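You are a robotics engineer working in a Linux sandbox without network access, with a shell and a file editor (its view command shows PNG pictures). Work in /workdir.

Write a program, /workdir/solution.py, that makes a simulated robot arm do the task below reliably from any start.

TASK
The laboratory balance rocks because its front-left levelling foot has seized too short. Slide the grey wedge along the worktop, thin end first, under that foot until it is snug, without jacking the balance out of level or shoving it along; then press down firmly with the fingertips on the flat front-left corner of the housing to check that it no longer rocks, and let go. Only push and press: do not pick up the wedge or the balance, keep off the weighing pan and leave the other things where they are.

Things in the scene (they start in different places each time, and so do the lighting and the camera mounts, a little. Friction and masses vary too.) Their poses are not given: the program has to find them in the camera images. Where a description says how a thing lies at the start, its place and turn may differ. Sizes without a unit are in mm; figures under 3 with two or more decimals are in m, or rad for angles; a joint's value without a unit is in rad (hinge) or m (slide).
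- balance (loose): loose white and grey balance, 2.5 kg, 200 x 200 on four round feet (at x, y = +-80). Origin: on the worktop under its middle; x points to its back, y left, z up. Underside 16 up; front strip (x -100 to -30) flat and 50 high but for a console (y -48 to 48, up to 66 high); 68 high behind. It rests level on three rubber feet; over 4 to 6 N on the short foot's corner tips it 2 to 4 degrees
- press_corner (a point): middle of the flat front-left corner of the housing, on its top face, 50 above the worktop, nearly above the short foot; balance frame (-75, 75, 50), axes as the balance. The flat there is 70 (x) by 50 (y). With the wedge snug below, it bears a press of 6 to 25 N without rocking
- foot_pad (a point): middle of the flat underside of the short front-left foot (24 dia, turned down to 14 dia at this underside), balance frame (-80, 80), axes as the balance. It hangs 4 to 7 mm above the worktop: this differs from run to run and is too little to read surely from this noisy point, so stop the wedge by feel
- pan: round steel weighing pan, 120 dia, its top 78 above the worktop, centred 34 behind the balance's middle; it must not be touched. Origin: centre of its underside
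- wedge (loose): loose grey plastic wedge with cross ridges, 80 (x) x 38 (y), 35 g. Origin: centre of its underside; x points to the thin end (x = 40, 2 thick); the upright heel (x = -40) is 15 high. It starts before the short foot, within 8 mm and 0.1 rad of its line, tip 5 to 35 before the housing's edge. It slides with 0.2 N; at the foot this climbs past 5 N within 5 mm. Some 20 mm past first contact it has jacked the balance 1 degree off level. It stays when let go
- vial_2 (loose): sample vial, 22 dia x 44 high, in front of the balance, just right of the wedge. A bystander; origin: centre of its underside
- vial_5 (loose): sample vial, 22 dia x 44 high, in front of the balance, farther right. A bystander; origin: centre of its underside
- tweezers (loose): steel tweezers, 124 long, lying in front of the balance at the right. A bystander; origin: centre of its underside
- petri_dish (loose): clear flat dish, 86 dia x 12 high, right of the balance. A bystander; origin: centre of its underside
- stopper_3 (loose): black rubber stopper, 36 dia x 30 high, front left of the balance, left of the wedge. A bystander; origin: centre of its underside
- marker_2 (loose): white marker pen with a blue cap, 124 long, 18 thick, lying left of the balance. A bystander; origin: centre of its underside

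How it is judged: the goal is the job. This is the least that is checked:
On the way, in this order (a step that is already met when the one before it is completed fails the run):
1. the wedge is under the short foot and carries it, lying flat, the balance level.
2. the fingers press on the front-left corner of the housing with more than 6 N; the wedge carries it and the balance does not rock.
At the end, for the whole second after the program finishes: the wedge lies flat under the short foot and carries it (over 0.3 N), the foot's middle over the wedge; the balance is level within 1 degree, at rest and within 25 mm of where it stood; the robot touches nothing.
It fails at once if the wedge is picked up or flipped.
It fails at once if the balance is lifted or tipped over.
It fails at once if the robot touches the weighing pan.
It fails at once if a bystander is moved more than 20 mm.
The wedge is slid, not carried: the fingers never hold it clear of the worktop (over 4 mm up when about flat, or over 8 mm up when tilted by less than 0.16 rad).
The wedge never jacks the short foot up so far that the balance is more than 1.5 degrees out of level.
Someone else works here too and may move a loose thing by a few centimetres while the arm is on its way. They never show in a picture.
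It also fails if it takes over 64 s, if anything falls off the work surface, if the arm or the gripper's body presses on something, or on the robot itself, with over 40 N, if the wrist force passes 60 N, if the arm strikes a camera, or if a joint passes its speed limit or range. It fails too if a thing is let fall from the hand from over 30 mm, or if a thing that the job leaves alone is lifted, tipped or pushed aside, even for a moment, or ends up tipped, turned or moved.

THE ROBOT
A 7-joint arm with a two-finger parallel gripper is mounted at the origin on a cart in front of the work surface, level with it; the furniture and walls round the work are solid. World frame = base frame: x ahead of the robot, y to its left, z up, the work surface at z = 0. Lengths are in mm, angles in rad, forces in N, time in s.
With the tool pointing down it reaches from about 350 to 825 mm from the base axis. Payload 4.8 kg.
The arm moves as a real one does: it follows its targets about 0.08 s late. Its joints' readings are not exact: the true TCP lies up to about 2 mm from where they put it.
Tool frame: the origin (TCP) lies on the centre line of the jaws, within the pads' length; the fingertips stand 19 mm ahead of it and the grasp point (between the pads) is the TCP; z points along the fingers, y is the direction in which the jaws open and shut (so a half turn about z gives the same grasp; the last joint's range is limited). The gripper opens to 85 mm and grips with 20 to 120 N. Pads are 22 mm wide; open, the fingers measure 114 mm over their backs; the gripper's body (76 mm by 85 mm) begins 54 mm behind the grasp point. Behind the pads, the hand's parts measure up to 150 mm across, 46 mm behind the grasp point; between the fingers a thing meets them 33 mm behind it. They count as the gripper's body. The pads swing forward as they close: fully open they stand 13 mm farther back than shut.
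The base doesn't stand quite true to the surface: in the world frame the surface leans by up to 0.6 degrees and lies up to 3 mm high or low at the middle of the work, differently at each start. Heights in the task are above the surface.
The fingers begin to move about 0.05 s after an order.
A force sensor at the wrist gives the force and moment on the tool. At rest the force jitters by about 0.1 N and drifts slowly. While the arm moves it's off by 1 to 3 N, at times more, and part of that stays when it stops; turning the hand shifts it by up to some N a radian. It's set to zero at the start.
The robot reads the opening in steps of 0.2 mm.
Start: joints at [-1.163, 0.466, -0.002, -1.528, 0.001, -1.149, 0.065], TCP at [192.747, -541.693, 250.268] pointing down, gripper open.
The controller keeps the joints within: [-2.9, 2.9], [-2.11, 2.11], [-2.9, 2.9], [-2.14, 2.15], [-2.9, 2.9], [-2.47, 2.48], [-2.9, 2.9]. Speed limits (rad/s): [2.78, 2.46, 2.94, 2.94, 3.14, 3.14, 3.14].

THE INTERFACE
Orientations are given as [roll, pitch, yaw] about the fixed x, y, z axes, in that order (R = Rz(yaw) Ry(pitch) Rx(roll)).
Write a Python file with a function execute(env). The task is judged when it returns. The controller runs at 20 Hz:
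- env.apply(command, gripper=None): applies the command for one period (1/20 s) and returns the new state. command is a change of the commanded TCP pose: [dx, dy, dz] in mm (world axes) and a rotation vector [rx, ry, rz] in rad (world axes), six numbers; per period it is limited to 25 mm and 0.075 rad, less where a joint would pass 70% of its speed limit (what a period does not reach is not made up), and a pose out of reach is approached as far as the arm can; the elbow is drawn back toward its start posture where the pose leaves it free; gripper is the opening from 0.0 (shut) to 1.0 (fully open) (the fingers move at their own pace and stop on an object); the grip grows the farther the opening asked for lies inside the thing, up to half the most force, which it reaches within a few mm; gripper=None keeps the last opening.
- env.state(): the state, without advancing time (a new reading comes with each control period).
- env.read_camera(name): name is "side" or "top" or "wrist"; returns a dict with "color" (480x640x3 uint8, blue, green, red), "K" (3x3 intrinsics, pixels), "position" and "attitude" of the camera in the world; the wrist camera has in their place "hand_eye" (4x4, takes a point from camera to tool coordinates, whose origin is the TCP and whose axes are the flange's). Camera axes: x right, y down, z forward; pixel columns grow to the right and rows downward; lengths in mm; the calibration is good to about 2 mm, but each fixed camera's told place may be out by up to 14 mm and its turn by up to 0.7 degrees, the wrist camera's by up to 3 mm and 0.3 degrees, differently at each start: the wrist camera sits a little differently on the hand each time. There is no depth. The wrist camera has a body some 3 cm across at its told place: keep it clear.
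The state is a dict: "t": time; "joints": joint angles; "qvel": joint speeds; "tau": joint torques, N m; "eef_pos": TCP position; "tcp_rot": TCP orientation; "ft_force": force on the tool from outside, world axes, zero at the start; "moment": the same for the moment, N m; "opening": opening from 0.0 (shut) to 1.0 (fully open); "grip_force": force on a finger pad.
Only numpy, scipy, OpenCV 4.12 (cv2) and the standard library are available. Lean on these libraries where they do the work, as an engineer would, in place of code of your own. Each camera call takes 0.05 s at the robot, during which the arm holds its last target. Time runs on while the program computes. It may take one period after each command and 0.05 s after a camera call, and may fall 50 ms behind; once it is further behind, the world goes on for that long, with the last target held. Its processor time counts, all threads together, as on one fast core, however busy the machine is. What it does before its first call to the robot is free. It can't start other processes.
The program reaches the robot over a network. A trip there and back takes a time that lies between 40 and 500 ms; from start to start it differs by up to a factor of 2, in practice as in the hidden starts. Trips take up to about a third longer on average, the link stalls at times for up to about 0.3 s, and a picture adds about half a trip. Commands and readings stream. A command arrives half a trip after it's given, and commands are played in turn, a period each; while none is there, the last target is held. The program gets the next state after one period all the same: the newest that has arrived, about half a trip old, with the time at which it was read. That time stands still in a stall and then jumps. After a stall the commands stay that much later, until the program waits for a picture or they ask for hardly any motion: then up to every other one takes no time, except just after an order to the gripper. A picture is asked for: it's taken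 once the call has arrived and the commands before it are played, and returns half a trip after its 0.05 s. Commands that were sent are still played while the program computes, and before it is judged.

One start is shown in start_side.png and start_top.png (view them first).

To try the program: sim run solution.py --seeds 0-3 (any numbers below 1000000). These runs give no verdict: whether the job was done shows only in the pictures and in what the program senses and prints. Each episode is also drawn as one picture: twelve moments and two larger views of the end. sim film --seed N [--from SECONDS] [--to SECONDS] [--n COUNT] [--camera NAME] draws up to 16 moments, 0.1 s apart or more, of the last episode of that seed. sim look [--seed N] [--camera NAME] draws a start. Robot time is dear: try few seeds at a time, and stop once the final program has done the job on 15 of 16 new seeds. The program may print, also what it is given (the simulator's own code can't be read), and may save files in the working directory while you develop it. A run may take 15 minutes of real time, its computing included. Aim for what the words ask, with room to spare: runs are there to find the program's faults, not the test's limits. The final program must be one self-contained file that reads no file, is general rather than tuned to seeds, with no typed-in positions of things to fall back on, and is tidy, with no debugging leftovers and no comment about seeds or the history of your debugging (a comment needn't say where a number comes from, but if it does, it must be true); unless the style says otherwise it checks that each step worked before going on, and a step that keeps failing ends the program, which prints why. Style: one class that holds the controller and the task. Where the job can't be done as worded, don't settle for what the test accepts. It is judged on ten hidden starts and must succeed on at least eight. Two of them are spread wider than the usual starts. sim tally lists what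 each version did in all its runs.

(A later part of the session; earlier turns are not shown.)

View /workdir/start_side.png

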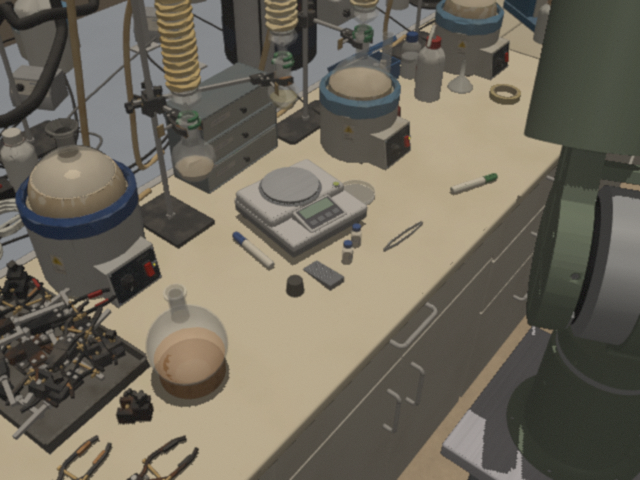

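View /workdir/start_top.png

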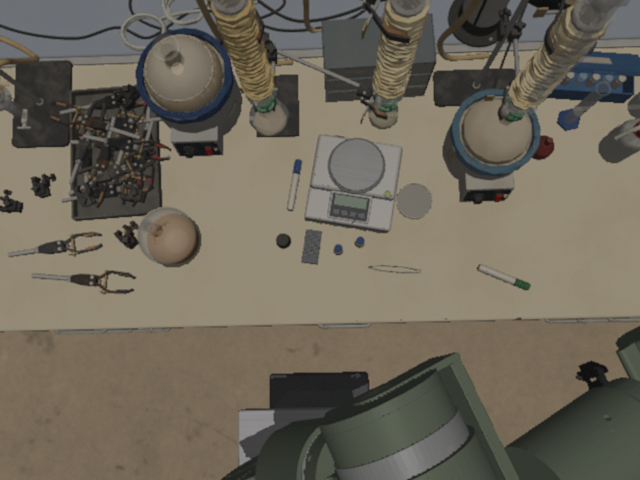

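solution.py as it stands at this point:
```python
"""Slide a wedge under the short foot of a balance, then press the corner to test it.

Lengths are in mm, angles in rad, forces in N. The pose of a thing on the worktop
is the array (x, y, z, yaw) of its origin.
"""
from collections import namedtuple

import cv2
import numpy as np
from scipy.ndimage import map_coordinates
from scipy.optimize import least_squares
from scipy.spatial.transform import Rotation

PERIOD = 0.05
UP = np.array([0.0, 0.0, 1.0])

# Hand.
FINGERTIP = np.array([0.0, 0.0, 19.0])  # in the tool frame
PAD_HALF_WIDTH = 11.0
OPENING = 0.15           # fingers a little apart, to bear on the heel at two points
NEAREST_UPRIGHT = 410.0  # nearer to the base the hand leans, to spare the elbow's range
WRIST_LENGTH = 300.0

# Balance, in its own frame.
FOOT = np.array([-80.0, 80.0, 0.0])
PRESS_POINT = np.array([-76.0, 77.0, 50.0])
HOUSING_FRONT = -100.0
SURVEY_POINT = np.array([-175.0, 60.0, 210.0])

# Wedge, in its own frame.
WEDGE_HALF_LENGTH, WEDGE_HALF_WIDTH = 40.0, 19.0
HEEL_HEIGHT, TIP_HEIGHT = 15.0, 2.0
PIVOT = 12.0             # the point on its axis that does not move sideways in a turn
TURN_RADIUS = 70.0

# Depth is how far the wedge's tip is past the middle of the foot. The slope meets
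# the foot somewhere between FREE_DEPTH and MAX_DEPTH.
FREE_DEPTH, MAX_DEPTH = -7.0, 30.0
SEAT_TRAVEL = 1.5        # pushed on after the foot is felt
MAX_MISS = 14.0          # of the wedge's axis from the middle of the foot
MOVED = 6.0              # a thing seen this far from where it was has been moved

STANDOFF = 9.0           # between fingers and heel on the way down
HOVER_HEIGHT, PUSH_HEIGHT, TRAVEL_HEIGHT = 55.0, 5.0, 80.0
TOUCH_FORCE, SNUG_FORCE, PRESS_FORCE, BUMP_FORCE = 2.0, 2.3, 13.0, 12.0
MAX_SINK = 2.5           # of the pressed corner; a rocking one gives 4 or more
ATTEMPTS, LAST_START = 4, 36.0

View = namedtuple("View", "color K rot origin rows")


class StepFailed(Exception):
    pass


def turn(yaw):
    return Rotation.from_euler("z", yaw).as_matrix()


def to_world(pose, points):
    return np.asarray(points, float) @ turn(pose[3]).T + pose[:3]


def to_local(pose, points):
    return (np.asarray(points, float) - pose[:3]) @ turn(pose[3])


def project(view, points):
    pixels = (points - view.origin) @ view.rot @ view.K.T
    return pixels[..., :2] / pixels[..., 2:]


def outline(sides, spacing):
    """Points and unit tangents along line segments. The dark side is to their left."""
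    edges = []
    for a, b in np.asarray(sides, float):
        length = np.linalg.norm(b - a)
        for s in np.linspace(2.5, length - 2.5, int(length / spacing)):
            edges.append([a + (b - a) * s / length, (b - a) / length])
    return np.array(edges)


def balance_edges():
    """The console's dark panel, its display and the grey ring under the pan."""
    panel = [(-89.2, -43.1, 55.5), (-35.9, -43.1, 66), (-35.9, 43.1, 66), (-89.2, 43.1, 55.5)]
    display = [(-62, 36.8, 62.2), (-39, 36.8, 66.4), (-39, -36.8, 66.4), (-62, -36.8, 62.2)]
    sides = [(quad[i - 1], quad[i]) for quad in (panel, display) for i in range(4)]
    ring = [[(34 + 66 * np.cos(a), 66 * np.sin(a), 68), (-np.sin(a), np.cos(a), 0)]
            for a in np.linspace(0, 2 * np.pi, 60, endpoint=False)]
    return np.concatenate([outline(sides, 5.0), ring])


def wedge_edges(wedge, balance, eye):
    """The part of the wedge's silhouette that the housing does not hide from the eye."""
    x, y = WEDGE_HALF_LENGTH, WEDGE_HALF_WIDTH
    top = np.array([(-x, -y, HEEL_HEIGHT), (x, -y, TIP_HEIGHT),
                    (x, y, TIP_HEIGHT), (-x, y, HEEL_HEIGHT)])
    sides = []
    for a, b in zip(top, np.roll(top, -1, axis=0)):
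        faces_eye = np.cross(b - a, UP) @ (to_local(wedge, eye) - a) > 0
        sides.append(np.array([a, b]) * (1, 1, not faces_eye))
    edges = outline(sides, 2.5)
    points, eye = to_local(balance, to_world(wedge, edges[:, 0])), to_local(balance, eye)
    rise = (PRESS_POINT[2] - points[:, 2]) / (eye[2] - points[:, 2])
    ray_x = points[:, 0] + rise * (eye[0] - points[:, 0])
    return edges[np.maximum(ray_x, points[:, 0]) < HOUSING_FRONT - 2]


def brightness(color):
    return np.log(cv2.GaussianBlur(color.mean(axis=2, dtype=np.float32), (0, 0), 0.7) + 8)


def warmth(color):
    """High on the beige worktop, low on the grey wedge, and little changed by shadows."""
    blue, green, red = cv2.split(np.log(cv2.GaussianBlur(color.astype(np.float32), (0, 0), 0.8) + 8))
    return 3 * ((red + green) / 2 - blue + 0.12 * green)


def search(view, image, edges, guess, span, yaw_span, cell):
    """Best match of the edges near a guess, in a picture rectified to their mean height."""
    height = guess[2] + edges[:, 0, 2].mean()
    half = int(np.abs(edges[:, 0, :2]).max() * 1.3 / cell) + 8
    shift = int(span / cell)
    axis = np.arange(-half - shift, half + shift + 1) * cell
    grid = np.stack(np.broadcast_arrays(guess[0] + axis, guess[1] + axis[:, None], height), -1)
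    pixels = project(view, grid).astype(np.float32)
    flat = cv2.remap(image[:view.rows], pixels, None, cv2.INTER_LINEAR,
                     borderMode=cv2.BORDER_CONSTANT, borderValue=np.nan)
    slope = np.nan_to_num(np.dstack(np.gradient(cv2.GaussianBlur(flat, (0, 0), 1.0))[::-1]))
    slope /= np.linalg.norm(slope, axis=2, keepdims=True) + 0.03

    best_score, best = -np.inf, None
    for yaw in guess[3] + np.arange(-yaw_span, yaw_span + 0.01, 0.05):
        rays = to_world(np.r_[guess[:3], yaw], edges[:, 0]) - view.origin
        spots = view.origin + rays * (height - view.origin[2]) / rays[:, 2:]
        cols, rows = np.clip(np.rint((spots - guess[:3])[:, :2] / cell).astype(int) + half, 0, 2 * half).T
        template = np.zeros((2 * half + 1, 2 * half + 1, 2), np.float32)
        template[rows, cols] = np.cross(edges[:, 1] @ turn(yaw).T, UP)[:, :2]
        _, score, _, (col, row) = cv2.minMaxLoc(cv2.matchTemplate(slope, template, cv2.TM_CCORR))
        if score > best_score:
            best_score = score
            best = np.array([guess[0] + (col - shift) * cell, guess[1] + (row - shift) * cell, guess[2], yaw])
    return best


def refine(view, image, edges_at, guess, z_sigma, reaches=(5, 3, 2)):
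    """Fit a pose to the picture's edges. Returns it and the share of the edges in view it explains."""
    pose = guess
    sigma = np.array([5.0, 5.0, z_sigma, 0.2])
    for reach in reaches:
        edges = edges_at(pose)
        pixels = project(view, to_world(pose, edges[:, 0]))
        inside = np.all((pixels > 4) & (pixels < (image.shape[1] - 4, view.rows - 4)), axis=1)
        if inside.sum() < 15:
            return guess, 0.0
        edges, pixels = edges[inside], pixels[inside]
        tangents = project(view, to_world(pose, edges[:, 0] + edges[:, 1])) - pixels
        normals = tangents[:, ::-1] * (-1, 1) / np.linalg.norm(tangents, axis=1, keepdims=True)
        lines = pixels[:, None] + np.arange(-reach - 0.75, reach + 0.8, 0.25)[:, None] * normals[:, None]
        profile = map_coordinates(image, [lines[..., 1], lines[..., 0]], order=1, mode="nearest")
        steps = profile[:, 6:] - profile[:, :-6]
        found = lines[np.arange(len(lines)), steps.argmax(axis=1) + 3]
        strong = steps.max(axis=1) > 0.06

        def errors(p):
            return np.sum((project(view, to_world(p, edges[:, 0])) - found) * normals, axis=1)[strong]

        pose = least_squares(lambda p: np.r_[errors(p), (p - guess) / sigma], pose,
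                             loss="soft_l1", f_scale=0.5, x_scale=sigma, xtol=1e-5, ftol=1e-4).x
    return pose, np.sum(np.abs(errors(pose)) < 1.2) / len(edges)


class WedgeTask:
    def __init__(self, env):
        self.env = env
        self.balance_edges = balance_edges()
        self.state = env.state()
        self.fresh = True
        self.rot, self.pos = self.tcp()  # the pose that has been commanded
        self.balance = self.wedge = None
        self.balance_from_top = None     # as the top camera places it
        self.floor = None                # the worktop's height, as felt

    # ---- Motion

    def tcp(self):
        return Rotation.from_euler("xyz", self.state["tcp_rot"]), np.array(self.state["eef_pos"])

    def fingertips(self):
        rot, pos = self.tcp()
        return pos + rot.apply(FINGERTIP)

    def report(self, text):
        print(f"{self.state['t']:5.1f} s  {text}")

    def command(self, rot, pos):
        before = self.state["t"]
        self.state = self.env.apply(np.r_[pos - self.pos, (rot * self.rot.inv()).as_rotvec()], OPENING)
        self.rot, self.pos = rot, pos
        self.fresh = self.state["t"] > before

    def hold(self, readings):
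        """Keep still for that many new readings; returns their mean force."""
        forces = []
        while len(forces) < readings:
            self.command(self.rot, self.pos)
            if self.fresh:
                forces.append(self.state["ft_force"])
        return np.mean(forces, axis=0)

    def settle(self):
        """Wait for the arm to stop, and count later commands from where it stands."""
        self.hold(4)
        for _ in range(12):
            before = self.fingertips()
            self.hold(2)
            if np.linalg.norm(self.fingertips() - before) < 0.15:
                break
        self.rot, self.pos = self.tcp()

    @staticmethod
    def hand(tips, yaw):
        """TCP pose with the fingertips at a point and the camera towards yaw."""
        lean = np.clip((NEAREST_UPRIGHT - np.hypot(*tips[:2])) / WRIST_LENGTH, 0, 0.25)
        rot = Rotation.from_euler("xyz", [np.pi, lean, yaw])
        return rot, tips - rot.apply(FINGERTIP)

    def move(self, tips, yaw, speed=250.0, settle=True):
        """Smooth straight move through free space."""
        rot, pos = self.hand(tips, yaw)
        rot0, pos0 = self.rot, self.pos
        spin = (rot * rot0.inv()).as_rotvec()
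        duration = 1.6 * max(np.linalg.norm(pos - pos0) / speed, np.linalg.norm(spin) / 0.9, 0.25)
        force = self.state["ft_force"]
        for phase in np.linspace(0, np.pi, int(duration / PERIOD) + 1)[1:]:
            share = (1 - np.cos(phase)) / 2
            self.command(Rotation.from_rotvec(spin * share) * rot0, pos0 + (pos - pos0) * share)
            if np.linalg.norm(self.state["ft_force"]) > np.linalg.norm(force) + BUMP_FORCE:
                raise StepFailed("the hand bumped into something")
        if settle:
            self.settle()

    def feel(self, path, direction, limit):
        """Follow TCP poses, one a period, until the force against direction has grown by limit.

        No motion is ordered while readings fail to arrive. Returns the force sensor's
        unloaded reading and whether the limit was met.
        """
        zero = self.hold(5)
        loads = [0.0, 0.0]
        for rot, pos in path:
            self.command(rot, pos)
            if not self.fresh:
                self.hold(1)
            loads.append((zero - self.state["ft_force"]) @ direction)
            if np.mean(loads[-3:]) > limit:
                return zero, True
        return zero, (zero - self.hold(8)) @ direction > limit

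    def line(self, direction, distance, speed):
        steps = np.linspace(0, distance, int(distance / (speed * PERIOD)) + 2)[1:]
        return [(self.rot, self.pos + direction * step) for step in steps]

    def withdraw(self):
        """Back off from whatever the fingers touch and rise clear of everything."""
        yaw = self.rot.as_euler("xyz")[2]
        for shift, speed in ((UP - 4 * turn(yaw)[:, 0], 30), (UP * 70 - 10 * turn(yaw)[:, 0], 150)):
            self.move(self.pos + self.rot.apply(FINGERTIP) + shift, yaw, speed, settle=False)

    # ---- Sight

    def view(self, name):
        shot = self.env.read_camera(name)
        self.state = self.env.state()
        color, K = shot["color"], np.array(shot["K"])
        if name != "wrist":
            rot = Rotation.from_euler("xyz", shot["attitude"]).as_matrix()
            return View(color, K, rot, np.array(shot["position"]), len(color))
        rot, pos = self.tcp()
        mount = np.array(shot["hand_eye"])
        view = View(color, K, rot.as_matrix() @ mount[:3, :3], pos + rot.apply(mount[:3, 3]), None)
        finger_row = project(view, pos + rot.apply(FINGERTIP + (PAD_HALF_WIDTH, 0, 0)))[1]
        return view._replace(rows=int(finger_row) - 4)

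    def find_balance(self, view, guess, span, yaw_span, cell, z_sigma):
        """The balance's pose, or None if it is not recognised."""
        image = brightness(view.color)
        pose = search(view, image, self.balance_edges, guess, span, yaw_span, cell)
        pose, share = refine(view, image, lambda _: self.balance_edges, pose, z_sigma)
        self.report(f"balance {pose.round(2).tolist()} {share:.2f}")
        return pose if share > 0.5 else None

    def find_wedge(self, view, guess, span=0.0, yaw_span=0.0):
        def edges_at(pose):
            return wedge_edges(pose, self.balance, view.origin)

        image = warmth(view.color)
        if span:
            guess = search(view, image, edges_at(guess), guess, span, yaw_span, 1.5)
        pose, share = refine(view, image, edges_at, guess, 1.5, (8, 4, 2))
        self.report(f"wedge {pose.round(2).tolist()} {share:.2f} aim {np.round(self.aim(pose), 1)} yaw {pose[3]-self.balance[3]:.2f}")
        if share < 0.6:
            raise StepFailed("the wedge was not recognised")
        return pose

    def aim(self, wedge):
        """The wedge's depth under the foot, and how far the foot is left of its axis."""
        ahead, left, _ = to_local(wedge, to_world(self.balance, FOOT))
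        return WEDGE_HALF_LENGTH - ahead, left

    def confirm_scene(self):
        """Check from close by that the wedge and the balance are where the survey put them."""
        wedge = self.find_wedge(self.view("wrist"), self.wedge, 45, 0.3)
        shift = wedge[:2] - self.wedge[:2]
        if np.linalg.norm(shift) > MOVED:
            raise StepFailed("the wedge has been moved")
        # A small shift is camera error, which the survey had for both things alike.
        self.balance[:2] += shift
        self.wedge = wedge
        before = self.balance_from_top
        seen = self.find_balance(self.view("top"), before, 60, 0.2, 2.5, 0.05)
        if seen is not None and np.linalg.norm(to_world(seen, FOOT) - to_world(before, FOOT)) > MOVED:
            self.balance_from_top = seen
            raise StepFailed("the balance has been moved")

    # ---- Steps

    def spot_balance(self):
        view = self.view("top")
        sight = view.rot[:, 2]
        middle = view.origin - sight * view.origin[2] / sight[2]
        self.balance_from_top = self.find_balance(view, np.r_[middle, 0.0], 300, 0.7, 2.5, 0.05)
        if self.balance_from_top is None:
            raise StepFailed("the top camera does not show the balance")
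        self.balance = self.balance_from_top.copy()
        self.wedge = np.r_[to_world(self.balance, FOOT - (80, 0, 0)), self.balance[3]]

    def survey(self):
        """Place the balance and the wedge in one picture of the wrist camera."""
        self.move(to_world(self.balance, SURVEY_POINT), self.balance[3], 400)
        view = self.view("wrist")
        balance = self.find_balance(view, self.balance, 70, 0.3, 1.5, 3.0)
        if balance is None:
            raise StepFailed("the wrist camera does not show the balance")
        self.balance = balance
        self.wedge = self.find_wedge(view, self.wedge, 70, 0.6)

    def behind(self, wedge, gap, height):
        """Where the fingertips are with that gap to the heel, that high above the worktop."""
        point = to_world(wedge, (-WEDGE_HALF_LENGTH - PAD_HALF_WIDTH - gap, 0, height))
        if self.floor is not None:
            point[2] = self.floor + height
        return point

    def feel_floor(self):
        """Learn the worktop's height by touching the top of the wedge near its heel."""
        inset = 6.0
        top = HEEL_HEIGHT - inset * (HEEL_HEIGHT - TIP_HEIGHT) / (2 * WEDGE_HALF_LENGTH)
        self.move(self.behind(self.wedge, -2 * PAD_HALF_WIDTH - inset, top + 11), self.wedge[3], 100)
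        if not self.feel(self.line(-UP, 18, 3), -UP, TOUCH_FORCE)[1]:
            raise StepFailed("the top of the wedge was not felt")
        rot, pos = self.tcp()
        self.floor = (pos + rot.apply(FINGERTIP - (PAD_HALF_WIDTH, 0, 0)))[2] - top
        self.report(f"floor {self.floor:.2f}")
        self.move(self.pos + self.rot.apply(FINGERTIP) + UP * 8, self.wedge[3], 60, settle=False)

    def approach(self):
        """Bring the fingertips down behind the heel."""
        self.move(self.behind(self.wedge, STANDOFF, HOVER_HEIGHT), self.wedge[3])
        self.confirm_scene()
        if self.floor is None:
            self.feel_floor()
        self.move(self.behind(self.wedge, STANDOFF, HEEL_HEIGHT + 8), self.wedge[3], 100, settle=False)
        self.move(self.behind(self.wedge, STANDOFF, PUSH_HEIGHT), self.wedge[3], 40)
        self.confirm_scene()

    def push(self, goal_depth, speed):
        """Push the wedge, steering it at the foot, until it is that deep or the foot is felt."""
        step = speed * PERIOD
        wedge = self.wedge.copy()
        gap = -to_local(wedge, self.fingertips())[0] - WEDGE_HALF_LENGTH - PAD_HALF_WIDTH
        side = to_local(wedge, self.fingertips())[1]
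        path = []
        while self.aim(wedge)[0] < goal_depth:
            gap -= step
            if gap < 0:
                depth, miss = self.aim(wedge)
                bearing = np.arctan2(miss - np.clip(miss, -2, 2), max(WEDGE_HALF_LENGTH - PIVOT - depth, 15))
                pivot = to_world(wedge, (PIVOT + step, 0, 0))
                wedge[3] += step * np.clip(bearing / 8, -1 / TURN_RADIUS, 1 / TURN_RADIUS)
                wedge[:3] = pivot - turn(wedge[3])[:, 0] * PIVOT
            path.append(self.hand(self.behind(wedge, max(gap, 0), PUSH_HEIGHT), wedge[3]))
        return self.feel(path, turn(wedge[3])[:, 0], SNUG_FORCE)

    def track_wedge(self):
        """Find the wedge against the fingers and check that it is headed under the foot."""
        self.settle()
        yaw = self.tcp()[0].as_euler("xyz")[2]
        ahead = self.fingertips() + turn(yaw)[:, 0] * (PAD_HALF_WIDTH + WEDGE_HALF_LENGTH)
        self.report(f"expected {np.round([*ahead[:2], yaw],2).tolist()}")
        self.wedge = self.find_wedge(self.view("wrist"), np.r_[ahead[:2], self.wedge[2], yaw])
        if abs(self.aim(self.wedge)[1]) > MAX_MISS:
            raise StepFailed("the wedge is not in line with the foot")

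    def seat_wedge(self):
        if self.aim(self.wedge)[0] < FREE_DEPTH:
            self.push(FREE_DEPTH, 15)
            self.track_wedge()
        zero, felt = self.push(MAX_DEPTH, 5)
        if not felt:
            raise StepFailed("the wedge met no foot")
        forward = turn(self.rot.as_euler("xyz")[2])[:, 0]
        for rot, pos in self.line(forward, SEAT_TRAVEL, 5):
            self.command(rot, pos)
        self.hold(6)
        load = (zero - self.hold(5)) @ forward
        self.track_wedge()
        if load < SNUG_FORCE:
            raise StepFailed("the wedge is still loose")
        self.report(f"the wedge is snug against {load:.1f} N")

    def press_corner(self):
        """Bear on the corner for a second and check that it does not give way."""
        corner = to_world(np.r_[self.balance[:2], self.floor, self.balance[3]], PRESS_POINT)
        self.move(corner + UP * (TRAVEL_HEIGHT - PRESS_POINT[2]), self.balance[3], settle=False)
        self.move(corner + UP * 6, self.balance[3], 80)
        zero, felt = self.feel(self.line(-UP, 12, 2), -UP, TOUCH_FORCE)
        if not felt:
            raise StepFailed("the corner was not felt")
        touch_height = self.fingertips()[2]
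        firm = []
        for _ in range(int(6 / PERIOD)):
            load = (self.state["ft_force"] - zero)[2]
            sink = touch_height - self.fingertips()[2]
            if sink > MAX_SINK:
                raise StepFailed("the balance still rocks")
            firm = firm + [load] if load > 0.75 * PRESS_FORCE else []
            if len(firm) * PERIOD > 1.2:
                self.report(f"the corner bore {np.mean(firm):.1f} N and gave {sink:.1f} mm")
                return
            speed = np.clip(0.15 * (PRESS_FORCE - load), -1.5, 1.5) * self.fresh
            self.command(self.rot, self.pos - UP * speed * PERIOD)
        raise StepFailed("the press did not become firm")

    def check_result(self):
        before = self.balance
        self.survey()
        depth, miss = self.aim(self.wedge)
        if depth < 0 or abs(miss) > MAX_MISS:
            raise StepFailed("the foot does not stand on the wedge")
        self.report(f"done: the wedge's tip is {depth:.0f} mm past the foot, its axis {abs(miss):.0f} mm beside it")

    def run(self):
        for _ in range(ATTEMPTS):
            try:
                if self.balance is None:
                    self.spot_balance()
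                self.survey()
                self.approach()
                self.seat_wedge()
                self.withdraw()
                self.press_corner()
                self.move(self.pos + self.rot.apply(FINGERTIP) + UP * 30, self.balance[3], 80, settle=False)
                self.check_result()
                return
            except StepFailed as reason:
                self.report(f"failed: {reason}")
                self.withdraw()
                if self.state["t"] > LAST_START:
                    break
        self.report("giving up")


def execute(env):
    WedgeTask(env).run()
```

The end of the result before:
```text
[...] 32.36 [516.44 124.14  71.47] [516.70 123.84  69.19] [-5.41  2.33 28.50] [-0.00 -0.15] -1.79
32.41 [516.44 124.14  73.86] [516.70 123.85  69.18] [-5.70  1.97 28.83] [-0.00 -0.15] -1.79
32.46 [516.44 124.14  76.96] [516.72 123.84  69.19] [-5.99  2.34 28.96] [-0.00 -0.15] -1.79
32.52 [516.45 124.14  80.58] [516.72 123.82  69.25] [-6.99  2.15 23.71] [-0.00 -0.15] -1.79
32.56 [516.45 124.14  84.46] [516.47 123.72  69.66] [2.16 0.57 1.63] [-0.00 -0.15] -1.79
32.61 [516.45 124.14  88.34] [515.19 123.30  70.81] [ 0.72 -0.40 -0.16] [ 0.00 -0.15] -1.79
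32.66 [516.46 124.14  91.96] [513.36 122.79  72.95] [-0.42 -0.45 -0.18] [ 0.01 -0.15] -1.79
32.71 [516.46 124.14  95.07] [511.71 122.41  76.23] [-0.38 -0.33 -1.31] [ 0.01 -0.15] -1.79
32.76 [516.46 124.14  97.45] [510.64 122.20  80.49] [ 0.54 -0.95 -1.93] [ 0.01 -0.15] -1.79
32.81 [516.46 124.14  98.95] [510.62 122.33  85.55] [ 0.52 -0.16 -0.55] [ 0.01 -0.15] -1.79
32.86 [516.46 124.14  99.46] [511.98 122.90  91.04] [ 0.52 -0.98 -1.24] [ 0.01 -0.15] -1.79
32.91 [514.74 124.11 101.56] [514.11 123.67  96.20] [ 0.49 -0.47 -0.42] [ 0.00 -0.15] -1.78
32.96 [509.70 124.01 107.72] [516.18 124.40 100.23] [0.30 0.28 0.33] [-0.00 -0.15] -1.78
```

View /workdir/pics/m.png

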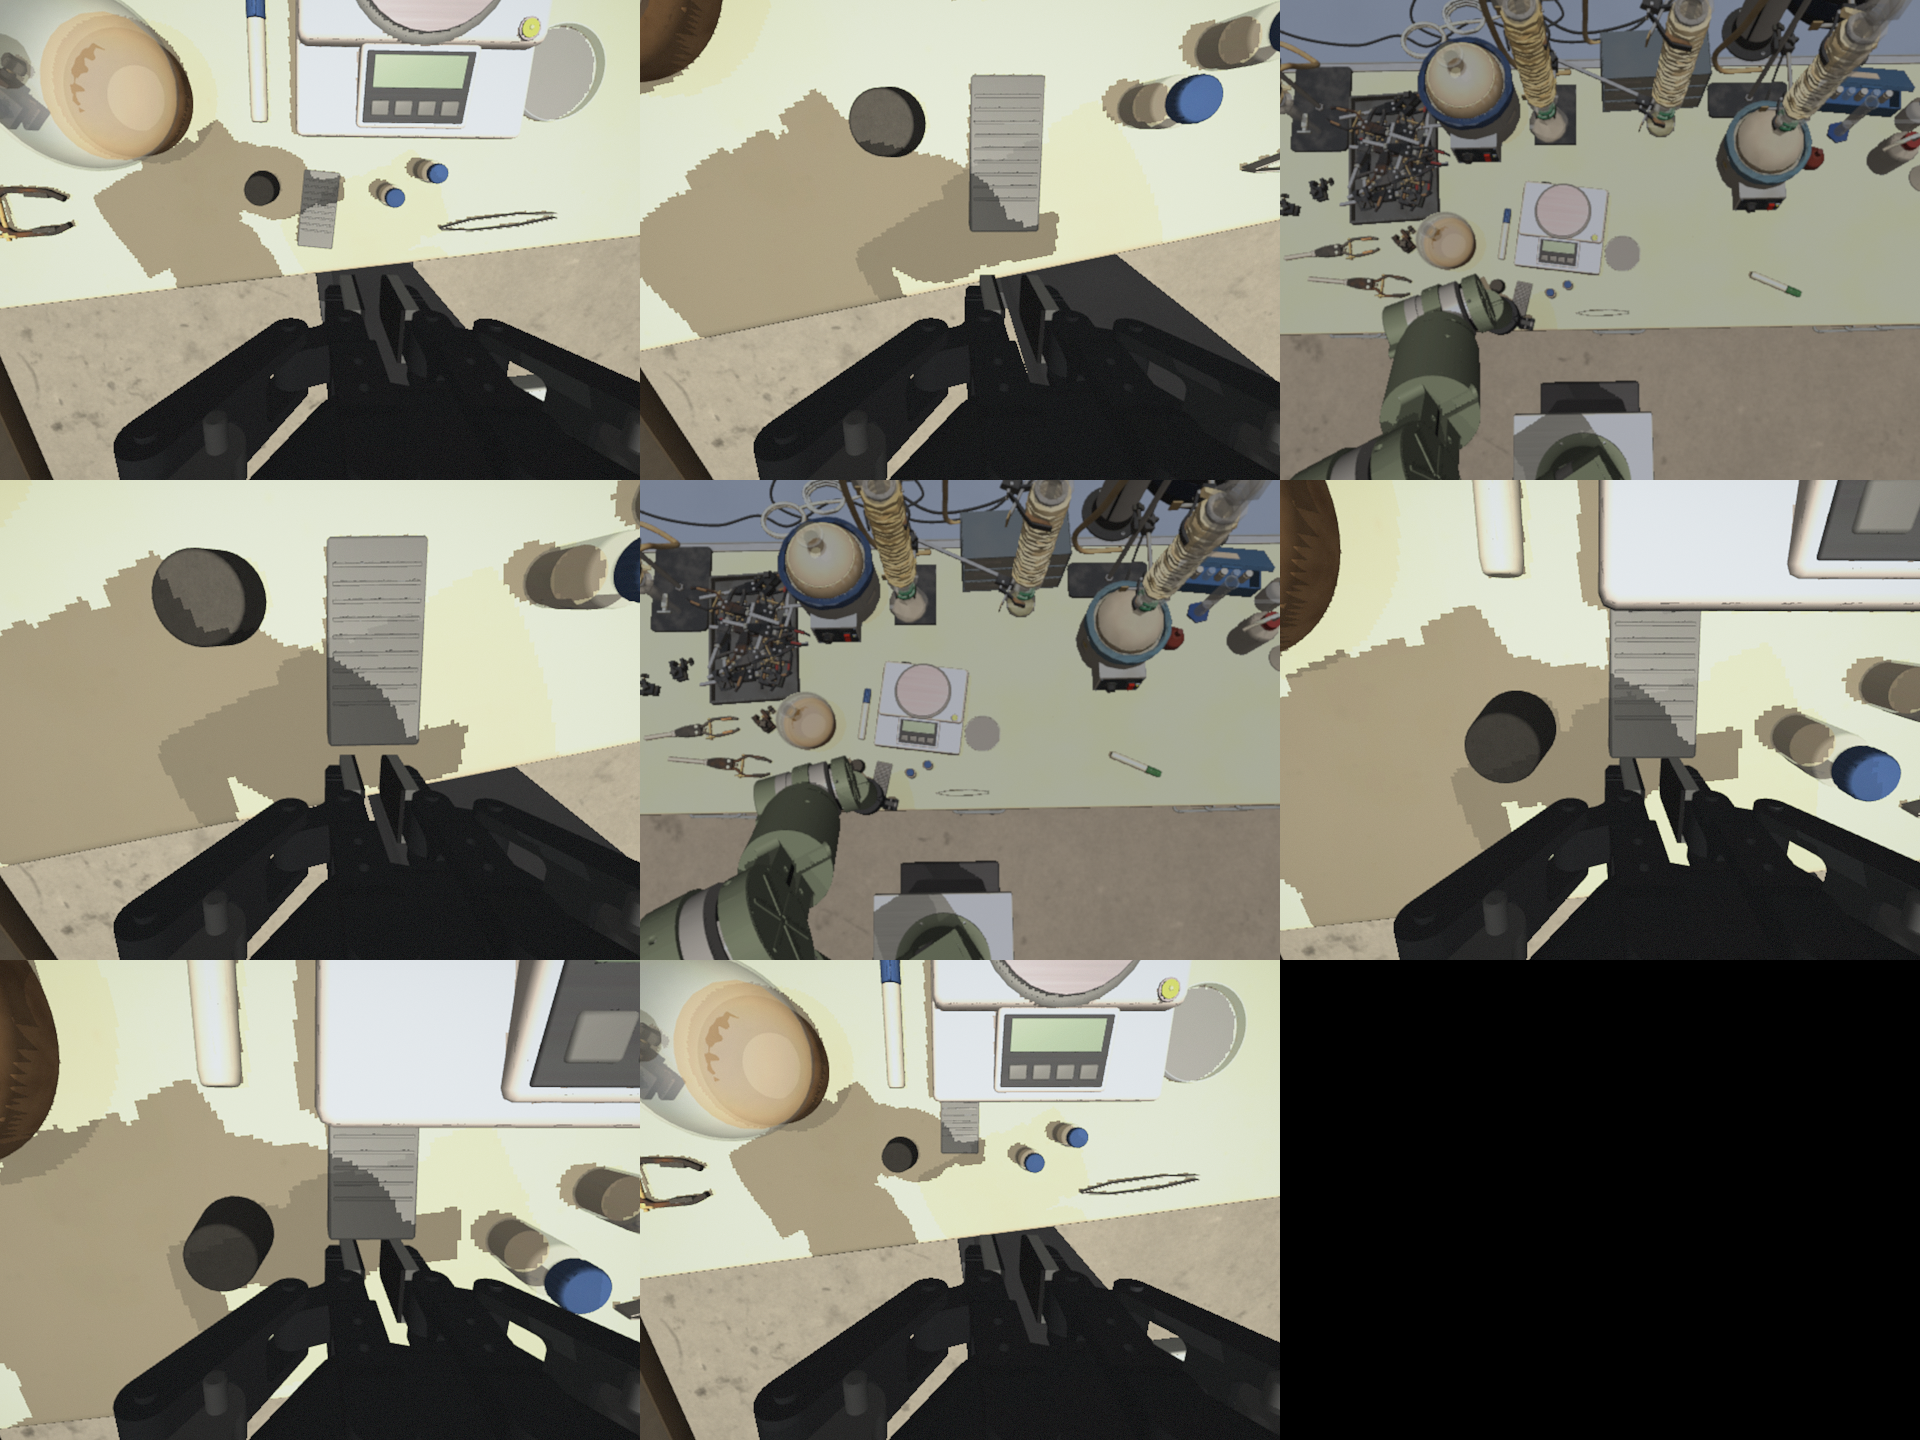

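```bash
cd /workdir; cat > exp.py <<'E'

class X(WedgeTask):
    def run(self):
        self.spot_balance(); self.survey()
        corner = to_world(self.balance, PRESS_POINT*(1,-1,1))+UP*2
        self.move(corner+UP*40,self.balance[3])
        for kp,ki in ((0.1,0.2),(0.2,0.3),(0.35,0.3),(0.2,0.6)):
            self.move(corner + UP * 6, self.balance[3], 80)
            zero, felt = self.feel(self.line(-UP, 14, 2), -UP, TOUCH_FORCE)
            corner[2]=self.fingertips()[2]
            p0=self.pos.copy(); I=np.zeros(3); out=[]
            f=self.state['ft_force']-zero
            for k in range(50):
                f=.5*f+.5*(self.state['ft_force']-zero)
                e=f-12*UP
                I+=e*PERIOD*self.fresh
                off=np.clip(kp*e+ki*I,-4,4)
                self.command(self.rot,self.pos+np.clip(p0+off-self.pos,-.4,.4))
                if k%2==0: out.append((self.state['ft_force']-zero).round().astype(int).tolist()+[round(float(self.pos[0]-p0[0]),1),round(float(self.pos[2]-p0[2]),1)])
                if np.linalg.norm(f)>32: break
            print(kp,ki)
            for r in np.array(out).T: print(' '.join('%4.1f'%v for v in r))
            self.move(corner+UP*15,self.balance[3],80,settle=False)
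def execute(env): X(env).run()
E
cat solution.py exp.py > dev2.py; sim run dev2.py --seeds 5-6
```

```text
seed 5: stopped at 10.33 s: the force at the wrist passed 60 N (10.33 s, 0.31 s of it while the program computed)
  peaks (forces smoothed over 0.04 s; joint_speed as a share of its limit): {'wrist_N': 60.44, 'joint_speed': 0.5}
  printed:
      0.1 s  balance [576.68, 40.3, -0.0, -0.14] 1.00
      4.5 s  balance [578.41, 38.82, -5.65, -0.15] 0.97
      4.5 s  wedge [416.73, 143.67, -6.0, -0.24] 1.00 aim [-55.2   9.4] yaw -0.09
seed 6: ran (33.05 s, 0.34 s of it while the program computed)
  peaks (forces smoothed over 0.04 s; joint_speed as a share of its limit): {'wrist_N': 57.34, 'joint_speed': 0.27}
  printed:
      0.1 s  balance [661.2, 44.5, 0.0, -0.07] 0.99
      4.9 s  balance [660.05, 45.12, -0.13, -0.09] 0.97
      4.9 s  wedge [521.09, 141.48, 0.19, -0.12] 1.00 aim [-27.4  -0.9] yaw -0.03
    0.1 0.2
    -2.0 -2.0 -6.0 -4.0 -3.0 -3.0  0.0  1.0  2.0 -4.0 -3.0 -1.0 -3.0 -5.0 -6.0 -3.0 -2.0 -1.0  0.0  0.0  1.0  1.0  3.0  1.0 -5.0
     1.0  1.0  2.0  1.0  1.0  1.0  0.0  0.0  2.0  1.0  0.0  0.0  0.0  2.0  1.0  1.0  0.0  1.0  1.0  1.0  1.0 -1.0  0.0  0.0 -1.0
     7.0 10.0 21.0 19.0 18.0 18.0 13.0 13.0 12.0  8.0  7.0  4.0  4.0 21.0 28.0 25.0 22.0 21.0 21.0 20.0 19.0 18.0 17.0 15.0 13.0
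    -0.1 -0.2 -0.4 -0.7 -0.6 -0.6 -0.4 -0.3 -0.1 -0.3 -0.6 -0.7 -0.6 -0.8 -1.1 -1.1 -1.0 -1.0 -0.9 -0.9 -0.8 -0.8 -0.6 -0.4 -0.9
    -0.4 -0.7 -0.2  0.6  0.7  0.6  0.4  0.3  0.3  0.0 -0.2 -0.5 -0.9 -0.8  0.0  0.8  1.6  1.6  1.7  1.8  1.9  1.9  1.9  2.0  1.8
    0.2 0.3
    -2.0 -4.0 -6.0 -4.0
     1.0  1.0  8.0  7.0
     7.0 11.0 29.0 37.0
    -0.3 -0.4 -1.0 -1.4
    -0.4 -1.2 -0.5  0.3
    0.35 0.3
    -2.0 -4.0 -8.0 -7.0
     0.0  1.0  1.0  3.0
     8.0 11.0 21.0 42.0
    -0.4 -0.9 -1.6 -2.4
    -0.4 -1.2 -0.7  0.1
    0.2 0.6
     3.0  1.0 -1.0 -3.0
     1.0  1.0  2.0  3.0
     5.0  9.0 25.0 45.0
     0.4  0.6  0.5  0.1
    -0.4 -1.2 -0.9 -0.1
seed 5 drawn, picture: /workdir/pics/film_12_5.png
seed 6 drawn, picture: /workdir/pics/film_12_6.png
2 run
```

```bash
cd /workdir; python3 - <<'E'
s=open('solution.py').read()
def rep(a,b):
    global s
    assert s.count(a)==1,a
    s=s.replace(a,b)
def between(a,b,new):
    global s
    i=s.index(a);j=s.index(b,i); s=s[:i]+new+s[j:]
rep("NEAREST_UPRIGHT = 410.0","NEAREST_UPRIGHT = 425.0")
rep("WRIST_LENGTH = 300.0","WRIST_LENGTH = 450.0")
between("TOUCH_FORCE, SNUG_FORCE","View = ",'''TOUCH_FORCE, SNUG_FORCE, BUMP_FORCE = 2.0, 2.3, 12.0
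PRESS_FIRM, PRESS_LOW, PRESS_HIGH = 7.5, 10.0, 13.0
PRESS_TIME = 1.0
MAX_SINK = 2.5           # of the pressed corner; a rocking one gives 4 or more
ATTEMPTS = 4
TIME_LIMIT = 62.0

''')
between("    def feel(","    def line(",'''    def feel(self, path, direction, zero, limit):
        """Follow TCP poses, one a period, until the force against direction passes limit.

        No motion is ordered while readings fail to arrive. Returns whether the limit was met.
        """
        loads = [0.0, 0.0]
        for rot, pos in path:
            self.command(rot, pos)
            if not self.fresh:
                self.hold(1)
            loads.append((zero - self.state["ft_force"]) @ direction)
            if np.mean(loads[-3:]) > limit:
                return True
        return (zero - self.hold(8)) @ direction > limit

''')
between("    def withdraw(","    # ---- Sight",'''    def shift(self, offset, speed):
        self.move(self.pos + self.rot.apply(FINGERTIP) + offset, self.heading(), speed, settle=False)

    def withdraw(self):
        """Back off from whatever the fingers touch and rise clear of everything."""
        forward = turn(self.heading())[:, 0]
        self.shift(2 * UP - 5 * forward, 20)
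        self.shift(70 * UP - 10 * forward, 150)

''')
rep('''    def report(self''','''    def heading(self):
        return self.rot.as_euler("xyz")[2]

    def report(self''')
rep("self.feel(self.line(-UP, 18, 3), -UP, TOUCH_FORCE)[1]:","self.feel(self.line(-UP, 18, 3), -UP, self.hold(4), TOUCH_FORCE):")
rep("self.move(self.pos + self.rot.apply(FINGERTIP) + UP * 8, self.wedge[3], 60, settle=False)","self.shift(10 * UP, 60)")
between("    def push(","def execute",'''    def push(self, goal_depth, speed, zero):
        """Push the wedge to that depth, steering it at the foot. Returns whether resistance stopped it."""
        step = speed * PERIOD
        wedge = self.wedge.copy()
        tips = self.pos + self.rot.apply(FINGERTIP)
        gap = max(-to_local(wedge, tips)[0] - WEDGE_HALF_LENGTH - PAD_HALF_WIDTH, 0)
        offset, twist = tips - self.behind(wedge, gap, PUSH_HEIGHT), self.heading() - wedge[3]
        path = []
        while self.aim(wedge)[0] < goal_depth:
            gap -= step
            if gap < 0:
                depth, miss = self.aim(wedge)
                bearing = np.arctan2(miss - np.clip(miss, -2, 2), max(WEDGE_HALF_LENGTH - PIVOT - depth, 15))
                pivot = to_world(wedge, (PIVOT + step, 0, 0))
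                wedge[3] += step * np.clip(bearing / 8, -1 / TURN_RADIUS, 1 / TURN_RADIUS)
                wedge[:3] = pivot - turn(wedge[3])[:, 0] * PIVOT
            fade = max(1 - (len(path) + 1) / 10, 0)
            path.append(self.hand(self.behind(wedge, max(gap, 0), PUSH_HEIGHT) + fade * offset,
                                  wedge[3] + fade * twist))
        return self.feel(path, turn(wedge[3])[:, 0], zero, SNUG_FORCE)

    def track_wedge(self):
        """Find the wedge against the fingers and check that it is headed under the foot."""
        self.settle()
        yaw = self.heading()
        ahead = self.fingertips() + turn(yaw)[:, 0] * (PAD_HALF_WIDTH + WEDGE_HALF_LENGTH)
        self.wedge = self.find_wedge(self.view("wrist"), np.r_[ahead[:2], self.wedge[2], yaw])
        if abs(self.aim(self.wedge)[1]) > MAX_MISS:
            raise StepFailed("the wedge is not in line with the foot")

    def slide_wedge(self):
        """Bring the wedge up to the foot, stopping short of where it could first bear."""
        if self.aim(self.wedge)[0] < FREE_DEPTH:
            stuck = self.push(FREE_DEPTH, 15, self.hold(4))
            self.track_wedge()
            if stuck:
                raise StepFailed("the wedge met resistance before the foot")

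    def seat_wedge(self):
        """Creep on until the foot is felt, and check that the resistance stays at rest."""
        zero = self.hold(6)
        for _ in range(3):
            if not self.push(MAX_DEPTH, 5, zero):
                raise StepFailed("the wedge met no foot")
            forward = turn(self.heading())[:, 0]
            for rot, pos in self.line(forward, SEAT_TRAVEL, 5):
                self.command(rot, pos)
            self.track_wedge()
            load = (zero - self.hold(4)) @ forward
            if load > SNUG_FORCE:
                self.report(f"the wedge is snug against {load:.1f} N")
                self.withdraw()
                return
        raise StepFailed("the wedge stays loose")

    def press_corner(self):
        """Bear on the corner and check that it does not give way."""
        corner = to_world(np.r_[self.balance[:2], self.floor, self.balance[3]], PRESS_POINT)
        self.move(corner + UP * (TRAVEL_HEIGHT - PRESS_POINT[2]), self.balance[3], settle=False)
        self.move(corner + UP * 7, self.balance[3], 60)
        zero = self.hold(4)
        if not self.feel(self.line(-UP, 13, 2), -UP, zero, TOUCH_FORCE):
            raise StepFailed("the corner was not felt")
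        touch_height, start = self.fingertips()[2], self.state["t"]
        firm = []
        while len(firm) * PERIOD < PRESS_TIME:
            load = (self.state["ft_force"] - zero)[2]
            sink = touch_height - self.fingertips()[2]
            if sink > MAX_SINK:
                raise StepFailed("the balance still rocks")
            if self.state["t"] > start + 7:
                raise StepFailed("the press did not become firm")
            firm = firm + [load] if load > PRESS_FIRM else []
            # The arm is stiff going down, but must overcome joint friction to ease off.
            rise = -0.7 if load < PRESS_LOW else np.clip(0.8 * (load - PRESS_HIGH), 0, 5)
            self.command(self.rot, self.pos + UP * rise * PERIOD)
            if not self.fresh:
                self.hold(1)
        self.report(f"the corner bore {min(firm):.0f} to {max(firm):.0f} N and gave {sink:.1f} mm")
        self.shift(30 * UP, 80)

    def check_result(self):
        before = self.balance
        self.survey()
        depth, miss = self.aim(self.wedge)
        if depth < 0 or abs(miss) > MAX_MISS:
            raise StepFailed("the foot does not stand on the wedge")
        if np.linalg.norm(self.balance[:2] - before[:2]) > 2 * MOVED:
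            raise StepFailed("the balance has slid")
        self.report(f"done: the wedge's tip is {depth:.0f} mm past the foot, its axis {abs(miss):.0f} mm beside it")

    def run(self):
        # Each step with the seconds that must be left to begin it.
        steps = [(self.spot_balance, 20), (self.survey, 20), (self.approach, 17), (self.slide_wedge, 12),
                 (self.seat_wedge, 12), (self.press_corner, 8), (self.check_result, 3)]
        for _ in range(ATTEMPTS):
            try:
                for step, seconds in steps:
                    if self.state["t"] + seconds > TIME_LIMIT:
                        raise StepFailed(f"no time left for {step.__name__}")
                    step()
                return
            except StepFailed as reason:
                self.report(f"failed: {reason}")
                if self.fingertips()[2] < TRAVEL_HEIGHT - 10:
                    self.withdraw()
        self.report("giving up")


''')
rep('''        view = self.view("top")
        sight''','''        """Find the balance roughly, once, to know where to take the wrist camera."""
        if self.balance is not None:
            return
        view = self.view("top")
        sight''')
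open('solution.py','w').write(s)
E
cat solution.py wrap.py > dev.py; sim run dev.py --seeds 7-14
```

```text
seed 7: ran (43.44 s, 0.92 s of it while the program computed)
  peaks (forces smoothed over 0.04 s; joint_speed as a share of its limit): {'wrist_N': 23.24, 'joint_speed': 0.41}
  printed:
      0.1 s  balance [586.39, -24.84, -0.0, -0.16] 1.00
      4.2 s  balance [581.46, -25.74, -2.51, -0.18] 0.97
      4.2 s  wedge [432.3, 90.46, -1.21, -0.11] 1.00 aim [-47.1 -13.1] yaw 0.07
      6.9 s  wedge [433.04, 88.34, -0.04, -0.12] 1.00 aim [-46.1 -11. ] yaw 0.07
      7.1 s  balance [586.41, -24.82, -0.0, -0.16] 1.00
     13.2 s  floor 1.48
     13.3 s  failed: the hand bumped into something
     16.5 s  balance [581.71, -25.67, -2.73, -0.18] 0.97
     16.5 s  wedge [429.74, 90.73, -1.69, -0.08] 1.00 aim [-49.5 -15.8] yaw 0.10
     18.5 s  wedge [430.59, 88.72, 0.08, -0.09] 1.00 aim [-48.5 -13.5] yaw 0.09
     18.7 s  balance [586.4, -24.8, -0.0, -0.16] 1.00
     20.4 s  wedge [431.17, 88.32, 0.16, -0.09] 1.00 aim [-48.9 -14.9] yaw 0.09
     20.6 s  balance [586.4, -24.8, -0.0, -0.16] 1.00
     25.2 s  wedge [475.99, 79.74, 0.13, -0.27] 1.00 aim [-5.4 -2.5] yaw -0.09
     31.6 s  wedge [501.13, 72.09, -0.09, -0.29] 1.00 aim [20.9 -1.6] yaw -0.11
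     31.8 s  the wedge is snug against 6.6 N
     39.6 s  the corner bore 9 to 19 N and gave 0.2 mm
     41.9 s  balance [581.78, -25.75, -2.39, -0.18] 0.98
     41.9 s  wedge [500.44, 73.4, -0.69, -0.29] 1.00 aim [21.8 -0.8] yaw -0.11
     41.9 s  done: the wedge's tip is 22 mm past the foot, its axis 1 mm beside it
    log 325059
seed 8: ran (41.59 s, 0.95 s of it while the program computed)
  peaks (forces smoothed over 0.04 s; joint_speed as a share of its limit): {'wrist_N': 29.89, 'joint_speed': 0.41}
  printed:
      0.1 s  balance [612.28, 1.5, 0.0, 0.17] 0.99
      4.5 s  balance [609.8, 7.06, -3.41, 0.15] 0.96
      4.5 s  wedge [449.26, 62.36, -3.43, 0.13] 1.00 aim [-30.3   2.7] yaw -0.02
      7.4 s  wedge [449.11, 60.58, -2.1, 0.13] 1.00 aim [-30.7   4.6] yaw -0.02
      7.6 s  balance [612.26, 1.49, 0.0, 0.17] 0.99
     13.7 s  floor -0.48
     13.9 s  failed: the hand bumped into something
     17.1 s  balance [609.92, 7.16, -3.3, 0.15] 0.96
     17.1 s  wedge [449.35, 62.06, -3.24, 0.13] 1.00 aim [-30.4   2.9] yaw -0.02
     19.0 s  wedge [449.8, 60.54, -1.84, 0.13] 1.00 aim [-30.1   4.6] yaw -0.02
     19.3 s  balance [612.29, 1.5, 0.0, 0.17] 0.99
     21.1 s  wedge [450.03, 60.34, -1.3, 0.13] 1.00 aim [-30.2   3.3] yaw -0.02
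     21.3 s  balance [612.28, 1.48, 0.0, 0.17] 0.99
     24.8 s  wedge [475.23, 63.58, -2.06, 0.15] 1.00 aim [-5.   2.2] yaw -0.00
     29.4 s  wedge [490.83, 65.42, -2.17, 0.15] 1.00 aim [10.7  2.6] yaw -0.00
     29.6 s  the wedge is snug against 6.0 N
     37.4 s  the corner bore 8 to 22 N and gave 0.2 mm
     40.1 s  balance [609.81, 7.36, -2.53, 0.15] 0.97
     40.1 s  wedge [489.75, 66.56, -2.86, 0.15] 1.00 aim [10.2  3.3] yaw 0.00
     40.1 s  done: the wedge's tip is 10 mm past the foot, its axis 3 mm beside it
    log 316444
seed 9: ran (35.13 s, 0.61 s of it while the program computed)
  peaks (forces smoothed over 0.04 s; joint_speed as a share of its limit): {'wrist_N': 27.75, 'joint_speed': 0.38}
  printed:
      0.1 s  balance [623.18, -147.05, -0.0, 0.16] 0.98
      4.2 s  balance [609.83, -154.63, -2.55, 0.15] 0.95
      4.2 s  wedge [444.07, -91.11, -1.63, 0.23] 1.00 aim [-33.7 -13.6] yaw 0.09
      6.9 s  wedge [443.89, -93.36, -0.86, 0.23] 1.00 aim [-34.4 -11.2] yaw 0.08
      7.1 s  balance [623.19, -147.07, -0.0, 0.16] 0.98
     13.1 s  floor -0.55
     15.2 s  wedge [444.43, -93.91, -0.5, 0.23] 1.00 aim [-33.3 -12.8] yaw 0.08
     15.3 s  balance [623.19, -147.06, -0.0, 0.16] 0.98
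     19.0 s  wedge [472.88, -91.4, -1.16, 0.02] 1.00 aim [-6.4  0.3] yaw -0.13
     23.1 s  wedge [487.1, -92.55, -1.33, 0.02] 1.00 aim [7.8 1.8] yaw -0.13
     23.3 s  the wedge is snug against 6.1 N
     31.7 s  the corner bore 11 to 26 N and gave 0.2 mm
     33.6 s  balance [610.45, -154.94, -2.17, 0.15] 0.94
     33.6 s  wedge [488.28, -91.1, -1.68, 0.02] 1.00 aim [8.6 2.9] yaw -0.12
     33.6 s  done: the wedge's tip is 9 mm past the foot, its axis 3 mm beside it
    log 324942
seed 10: ran (37.54 s, 0.39 s of it while the program computed)
  peaks (forces smoothed over 0.04 s; joint_speed as a share of its limit): {'wrist_N': 23.0, 'joint_speed': 0.41}
  printed:
      0.1 s  balance [582.46, -165.3, -0.0, -0.22] 0.99
      3.9 s  balance [581.88, -169.34, -4.96, -0.23] 0.98
      3.9 s  wedge [441.72, -59.32, -2.58, -0.16] 1.00 aim [-41.6  -1.1] yaw 0.07
      6.9 s  wedge [441.54, -61.99, -1.79, -0.16] 1.00 aim [-41.4   1.5] yaw 0.07
      7.1 s  balance [582.46, -165.33, -0.0, -0.22] 0.99
     12.0 s  floor 2.03
     14.4 s  wedge [442.57, -62.66, -1.17, -0.16] 1.00 aim [-40.5  -0.6] yaw 0.07
     14.6 s  balance [582.47, -165.32, -0.0, -0.22] 0.99
     18.9 s  wedge [477.46, -68.85, -1.91, -0.16] 1.00 aim [-6.2 -0.6] yaw 0.07
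     24.6 s  wedge [499.93, -72.3, -2.24, -0.15] 1.00 aim [16.5 -0.8] yaw 0.08
     24.8 s  the wedge is snug against 6.0 N
     33.5 s  the corner bore 9 to 19 N and gave 0.2 mm
     36.1 s  balance [582.63, -169.35, -4.45, -0.23] 0.98
     36.1 s  wedge [499.35, -69.92, -2.25, -0.15] 1.00 aim [16.1  0.2] yaw 0.08
     36.1 s  done: the wedge's tip is 16 mm past the foot, its axis 0 mm beside it
    log 335636
seed 11: ran (49.28 s, 0.97 s of it while the program computed)
  peaks (forces smoothed over 0.04 s; joint_speed as a share of its limit): {'wrist_N': 15.11, 'joint_speed': 0.36}
  printed:
      0.1 s  balance [571.88, -88.94, -0.0, -0.28] 0.97
      4.1 s  balance [584.73, -91.08, -6.85, -0.3] 0.97
      4.1 s  wedge [446.51, 43.14, -7.5, -0.38] 1.00 aim [-52.1  -0.3] yaw -0.08
      7.0 s  wedge [446.56, 41.91, -6.59, -0.38] 1.00 aim [-51.6   1.1] yaw -0.08
      7.3 s  balance [571.89, -88.94, -0.0, -0.28] 0.97
     12.5 s  floor -3.69
     14.6 s  wedge [448.16, 41.65, -5.6, -0.38] 1.00 aim [-50.5  -0.4] yaw -0.08
     14.8 s  balance [571.89, -88.95, -0.0, -0.28] 0.98
     19.8 s  wedge [490.44, 24.34, -6.73, -0.38] 1.00 aim [-6.4  0.5] yaw -0.08
     27.6 s  wedge [521.06, 11.94, -6.73, -0.38] 0.00 aim [26.6  0.6] yaw -0.08
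     27.6 s  failed: the wedge was not recognised
     30.6 s  balance [585.18, -91.22, -6.81, -0.3] 0.97
     30.6 s  wedge [518.53, 13.48, -7.42, -0.38] 1.00 aim [25.5  0.7] yaw -0.08
     32.5 s  wedge [518.13, 13.58, -7.7, -0.38] 1.00 aim [25.1  0.8] yaw -0.08
     32.8 s  balance [571.91, -89.0, -0.0, -0.28] 0.99
     34.4 s  wedge [522.8, 11.69, -7.55, -0.38] 0.48 aim [30.5  0.7] yaw -0.08
     34.4 s  failed: the wedge was not recognised
     37.4 s  balance [585.0, -91.0, -7.3, -0.3] 0.96
     37.4 s  wedge [518.32, 14.08, -8.18, -0.38] 1.00 aim [25.   0.8] yaw -0.07
     39.4 s  wedge [518.09, 13.54, -7.89, -0.38] 1.00 aim [25.   1.5] yaw -0.08
     39.6 s  balance [571.9, -89.05, -0.0, -0.28] 0.99
     41.3 s  wedge [518.35, 13.35, -7.03, -0.38] 1.00 aim [25.3  0.9] yaw -0.08
     41.5 s  balance [571.89, -89.01, -0.0, -0.28] 0.99
     45.5 s  wedge [523.06, 12.16, -7.03, -0.38] 0.00 aim [29.8  0.2] yaw -0.08
     45.5 s  failed: the wedge was not recognised
     46.7 s  failed: no time left for spot_balance
     47.8 s  giving up
    log 304153
seed 12: ran (38.78 s, 0.61 s of it while the program computed)
  peaks (forces smoothed over 0.04 s; joint_speed as a share of its limit): {'wrist_N': 25.8, 'joint_speed': 0.41}
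  printed:
      0.1 s  balance [597.95, -56.7, -0.0, -0.2] 0.99
      4.4 s  balance [596.66, -67.3, -1.13, -0.21] 0.95
      4.4 s  wedge [450.82, 42.38, -2.58, -0.29] 1.00 aim [-45.2  10.1] yaw -0.08
      7.1 s  wedge [451.47, 39.66, -0.68, -0.29] 1.00 aim [-43.8  12.8] yaw -0.08
      7.2 s  balance [597.96, -56.71, -0.0, -0.2] 0.99
     13.4 s  floor -0.75
     15.5 s  wedge [452.79, 39.12, 0.26, -0.29] 1.00 aim [-43.8  10.6] yaw -0.08
     15.7 s  balance [597.96, -56.74, -0.0, -0.2] 0.99
     20.2 s  wedge [491.83, 29.33, -0.02, -0.17] 1.00 aim [-5.7  2.9] yaw 0.05
     26.8 s  wedge [519.2, 25.18, -0.34, -0.14] 1.00 aim [21.9  1.9] yaw 0.07
     27.0 s  the wedge is snug against 5.9 N
     34.9 s  the corner bore 8 to 23 N and gave 0.2 mm
     37.3 s  balance [597.18, -66.94, -0.98, -0.21] 0.96
     37.3 s  wedge [520.53, 27.02, -1.01, -0.14] 1.00 aim [25.1  3. ] yaw 0.08
     37.3 s  done: the wedge's tip is 25 mm past the foot, its axis 3 mm beside it
    log 304115
seed 13: ran (41.73 s, 0.56 s of it while the program computed)
  peaks (forces smoothed over 0.04 s; joint_speed as a share of its limit): {'wrist_N': 15.82, 'joint_speed': 0.42}
  printed:
      0.1 s  balance [588.68, 34.94, 0.0, -0.15] 0.99
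      4.5 s  balance [573.26, 22.33, -2.16, -0.16] 0.98
      4.5 s  wedge [415.29, 137.55, -1.34, -0.26] 1.00 aim [-55.    1.2] yaw -0.10
      7.4 s  wedge [415.38, 135.59, -0.09, -0.26] 1.00 aim [-54.4   3.3] yaw -0.10
      7.6 s  balance [588.67, 34.95, 0.0, -0.15] 0.98
     13.4 s  floor 0.99
     15.7 s  wedge [416.95, 135.77, 1.57, -0.26] 1.00 aim [-53.5   1. ] yaw -0.10
     15.9 s  balance [588.68, 34.96, 0.0, -0.15] 0.99
     21.0 s  wedge [462.96, 122.77, 0.5, -0.27] 1.00 aim [-7.1  2.2] yaw -0.10
     28.7 s  wedge [491.83, 115.48, 0.05, -0.25] 1.00 aim [22.6  1.4] yaw -0.09
     28.9 s  the wedge is snug against 6.9 N
     37.5 s  the corner bore 8 to 14 N and gave 0.2 mm
     40.2 s  balance [573.83, 22.37, -1.99, -0.16] 0.97
     40.2 s  wedge [492.35, 116.08, -0.44, -0.26] 1.00 aim [24.5  2.2] yaw -0.10
     40.2 s  done: the wedge's tip is 25 mm past the foot, its axis 2 mm beside it
    log 344562
seed 14: ran (36.28 s, 0.62 s of it while the program computed)
  peaks (forces smoothed over 0.04 s; joint_speed as a share of its limit): {'wrist_N': 29.13, 'joint_speed': 0.4}
  printed:
      0.1 s  balance [623.55, 13.32, -0.0, 0.22] 1.00
      4.2 s  balance [624.19, -4.56, -3.34, 0.2] 0.98
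      4.2 s  wedge [454.68, 45.02, -3.24, 0.24] 1.00 aim [-36.5  -5. ] yaw 0.05
      6.9 s  wedge [454.66, 42.34, -2.51, 0.24] 1.00 aim [-37.2  -2.2] yaw 0.04
      7.1 s  balance [623.56, 13.33, -0.0, 0.23] 1.00
     12.8 s  floor -1.23
     15.0 s  wedge [456.62, 42.05, -1.42, 0.24] 1.00 aim [-34.7  -4.2] yaw 0.04
     15.1 s  balance [623.56, 13.32, -0.0, 0.22] 1.00
     19.2 s  wedge [486.58, 48.44, -2.45, 0.19] 1.00 aim [-6.1 -1.5] yaw -0.01
     24.7 s  wedge [508.41, 52.05, -2.65, 0.19] 1.00 aim [16.1 -1.1] yaw -0.01
     24.9 s  the wedge is snug against 9.6 N
     32.3 s  the corner bore 10 to 24 N and gave 0.2 mm
     34.8 s  balance [624.66, -4.16, -3.27, 0.2] 0.98
     34.8 s  wedge [507.5, 54.08, -3.42, 0.19] 1.00 aim [16.5  0.2] yaw -0.01
     34.8 s  done: the wedge's tip is 16 mm past the foot, its axis 0 mm beside it
    log 305167
seed 7 drawn, picture: /workdir/pics/film_20_7.png
seed 8 drawn, picture: /workdir/pics/film_20_8.png
seed 9 drawn, picture: /workdir/pics/film_20_9.png
seed 10 drawn, picture: /workdir/pics/film_20_10.png
seed 11 drawn, picture: /workdir/pics/film_20_11.png
seed 12 drawn, picture: /workdir/pics/film_20_12.png
seed 13 drawn, picture: /workdir/pics/film_20_13.png
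seed 14 drawn, picture: /workdir/pics/film_20_14.png
8 run
```

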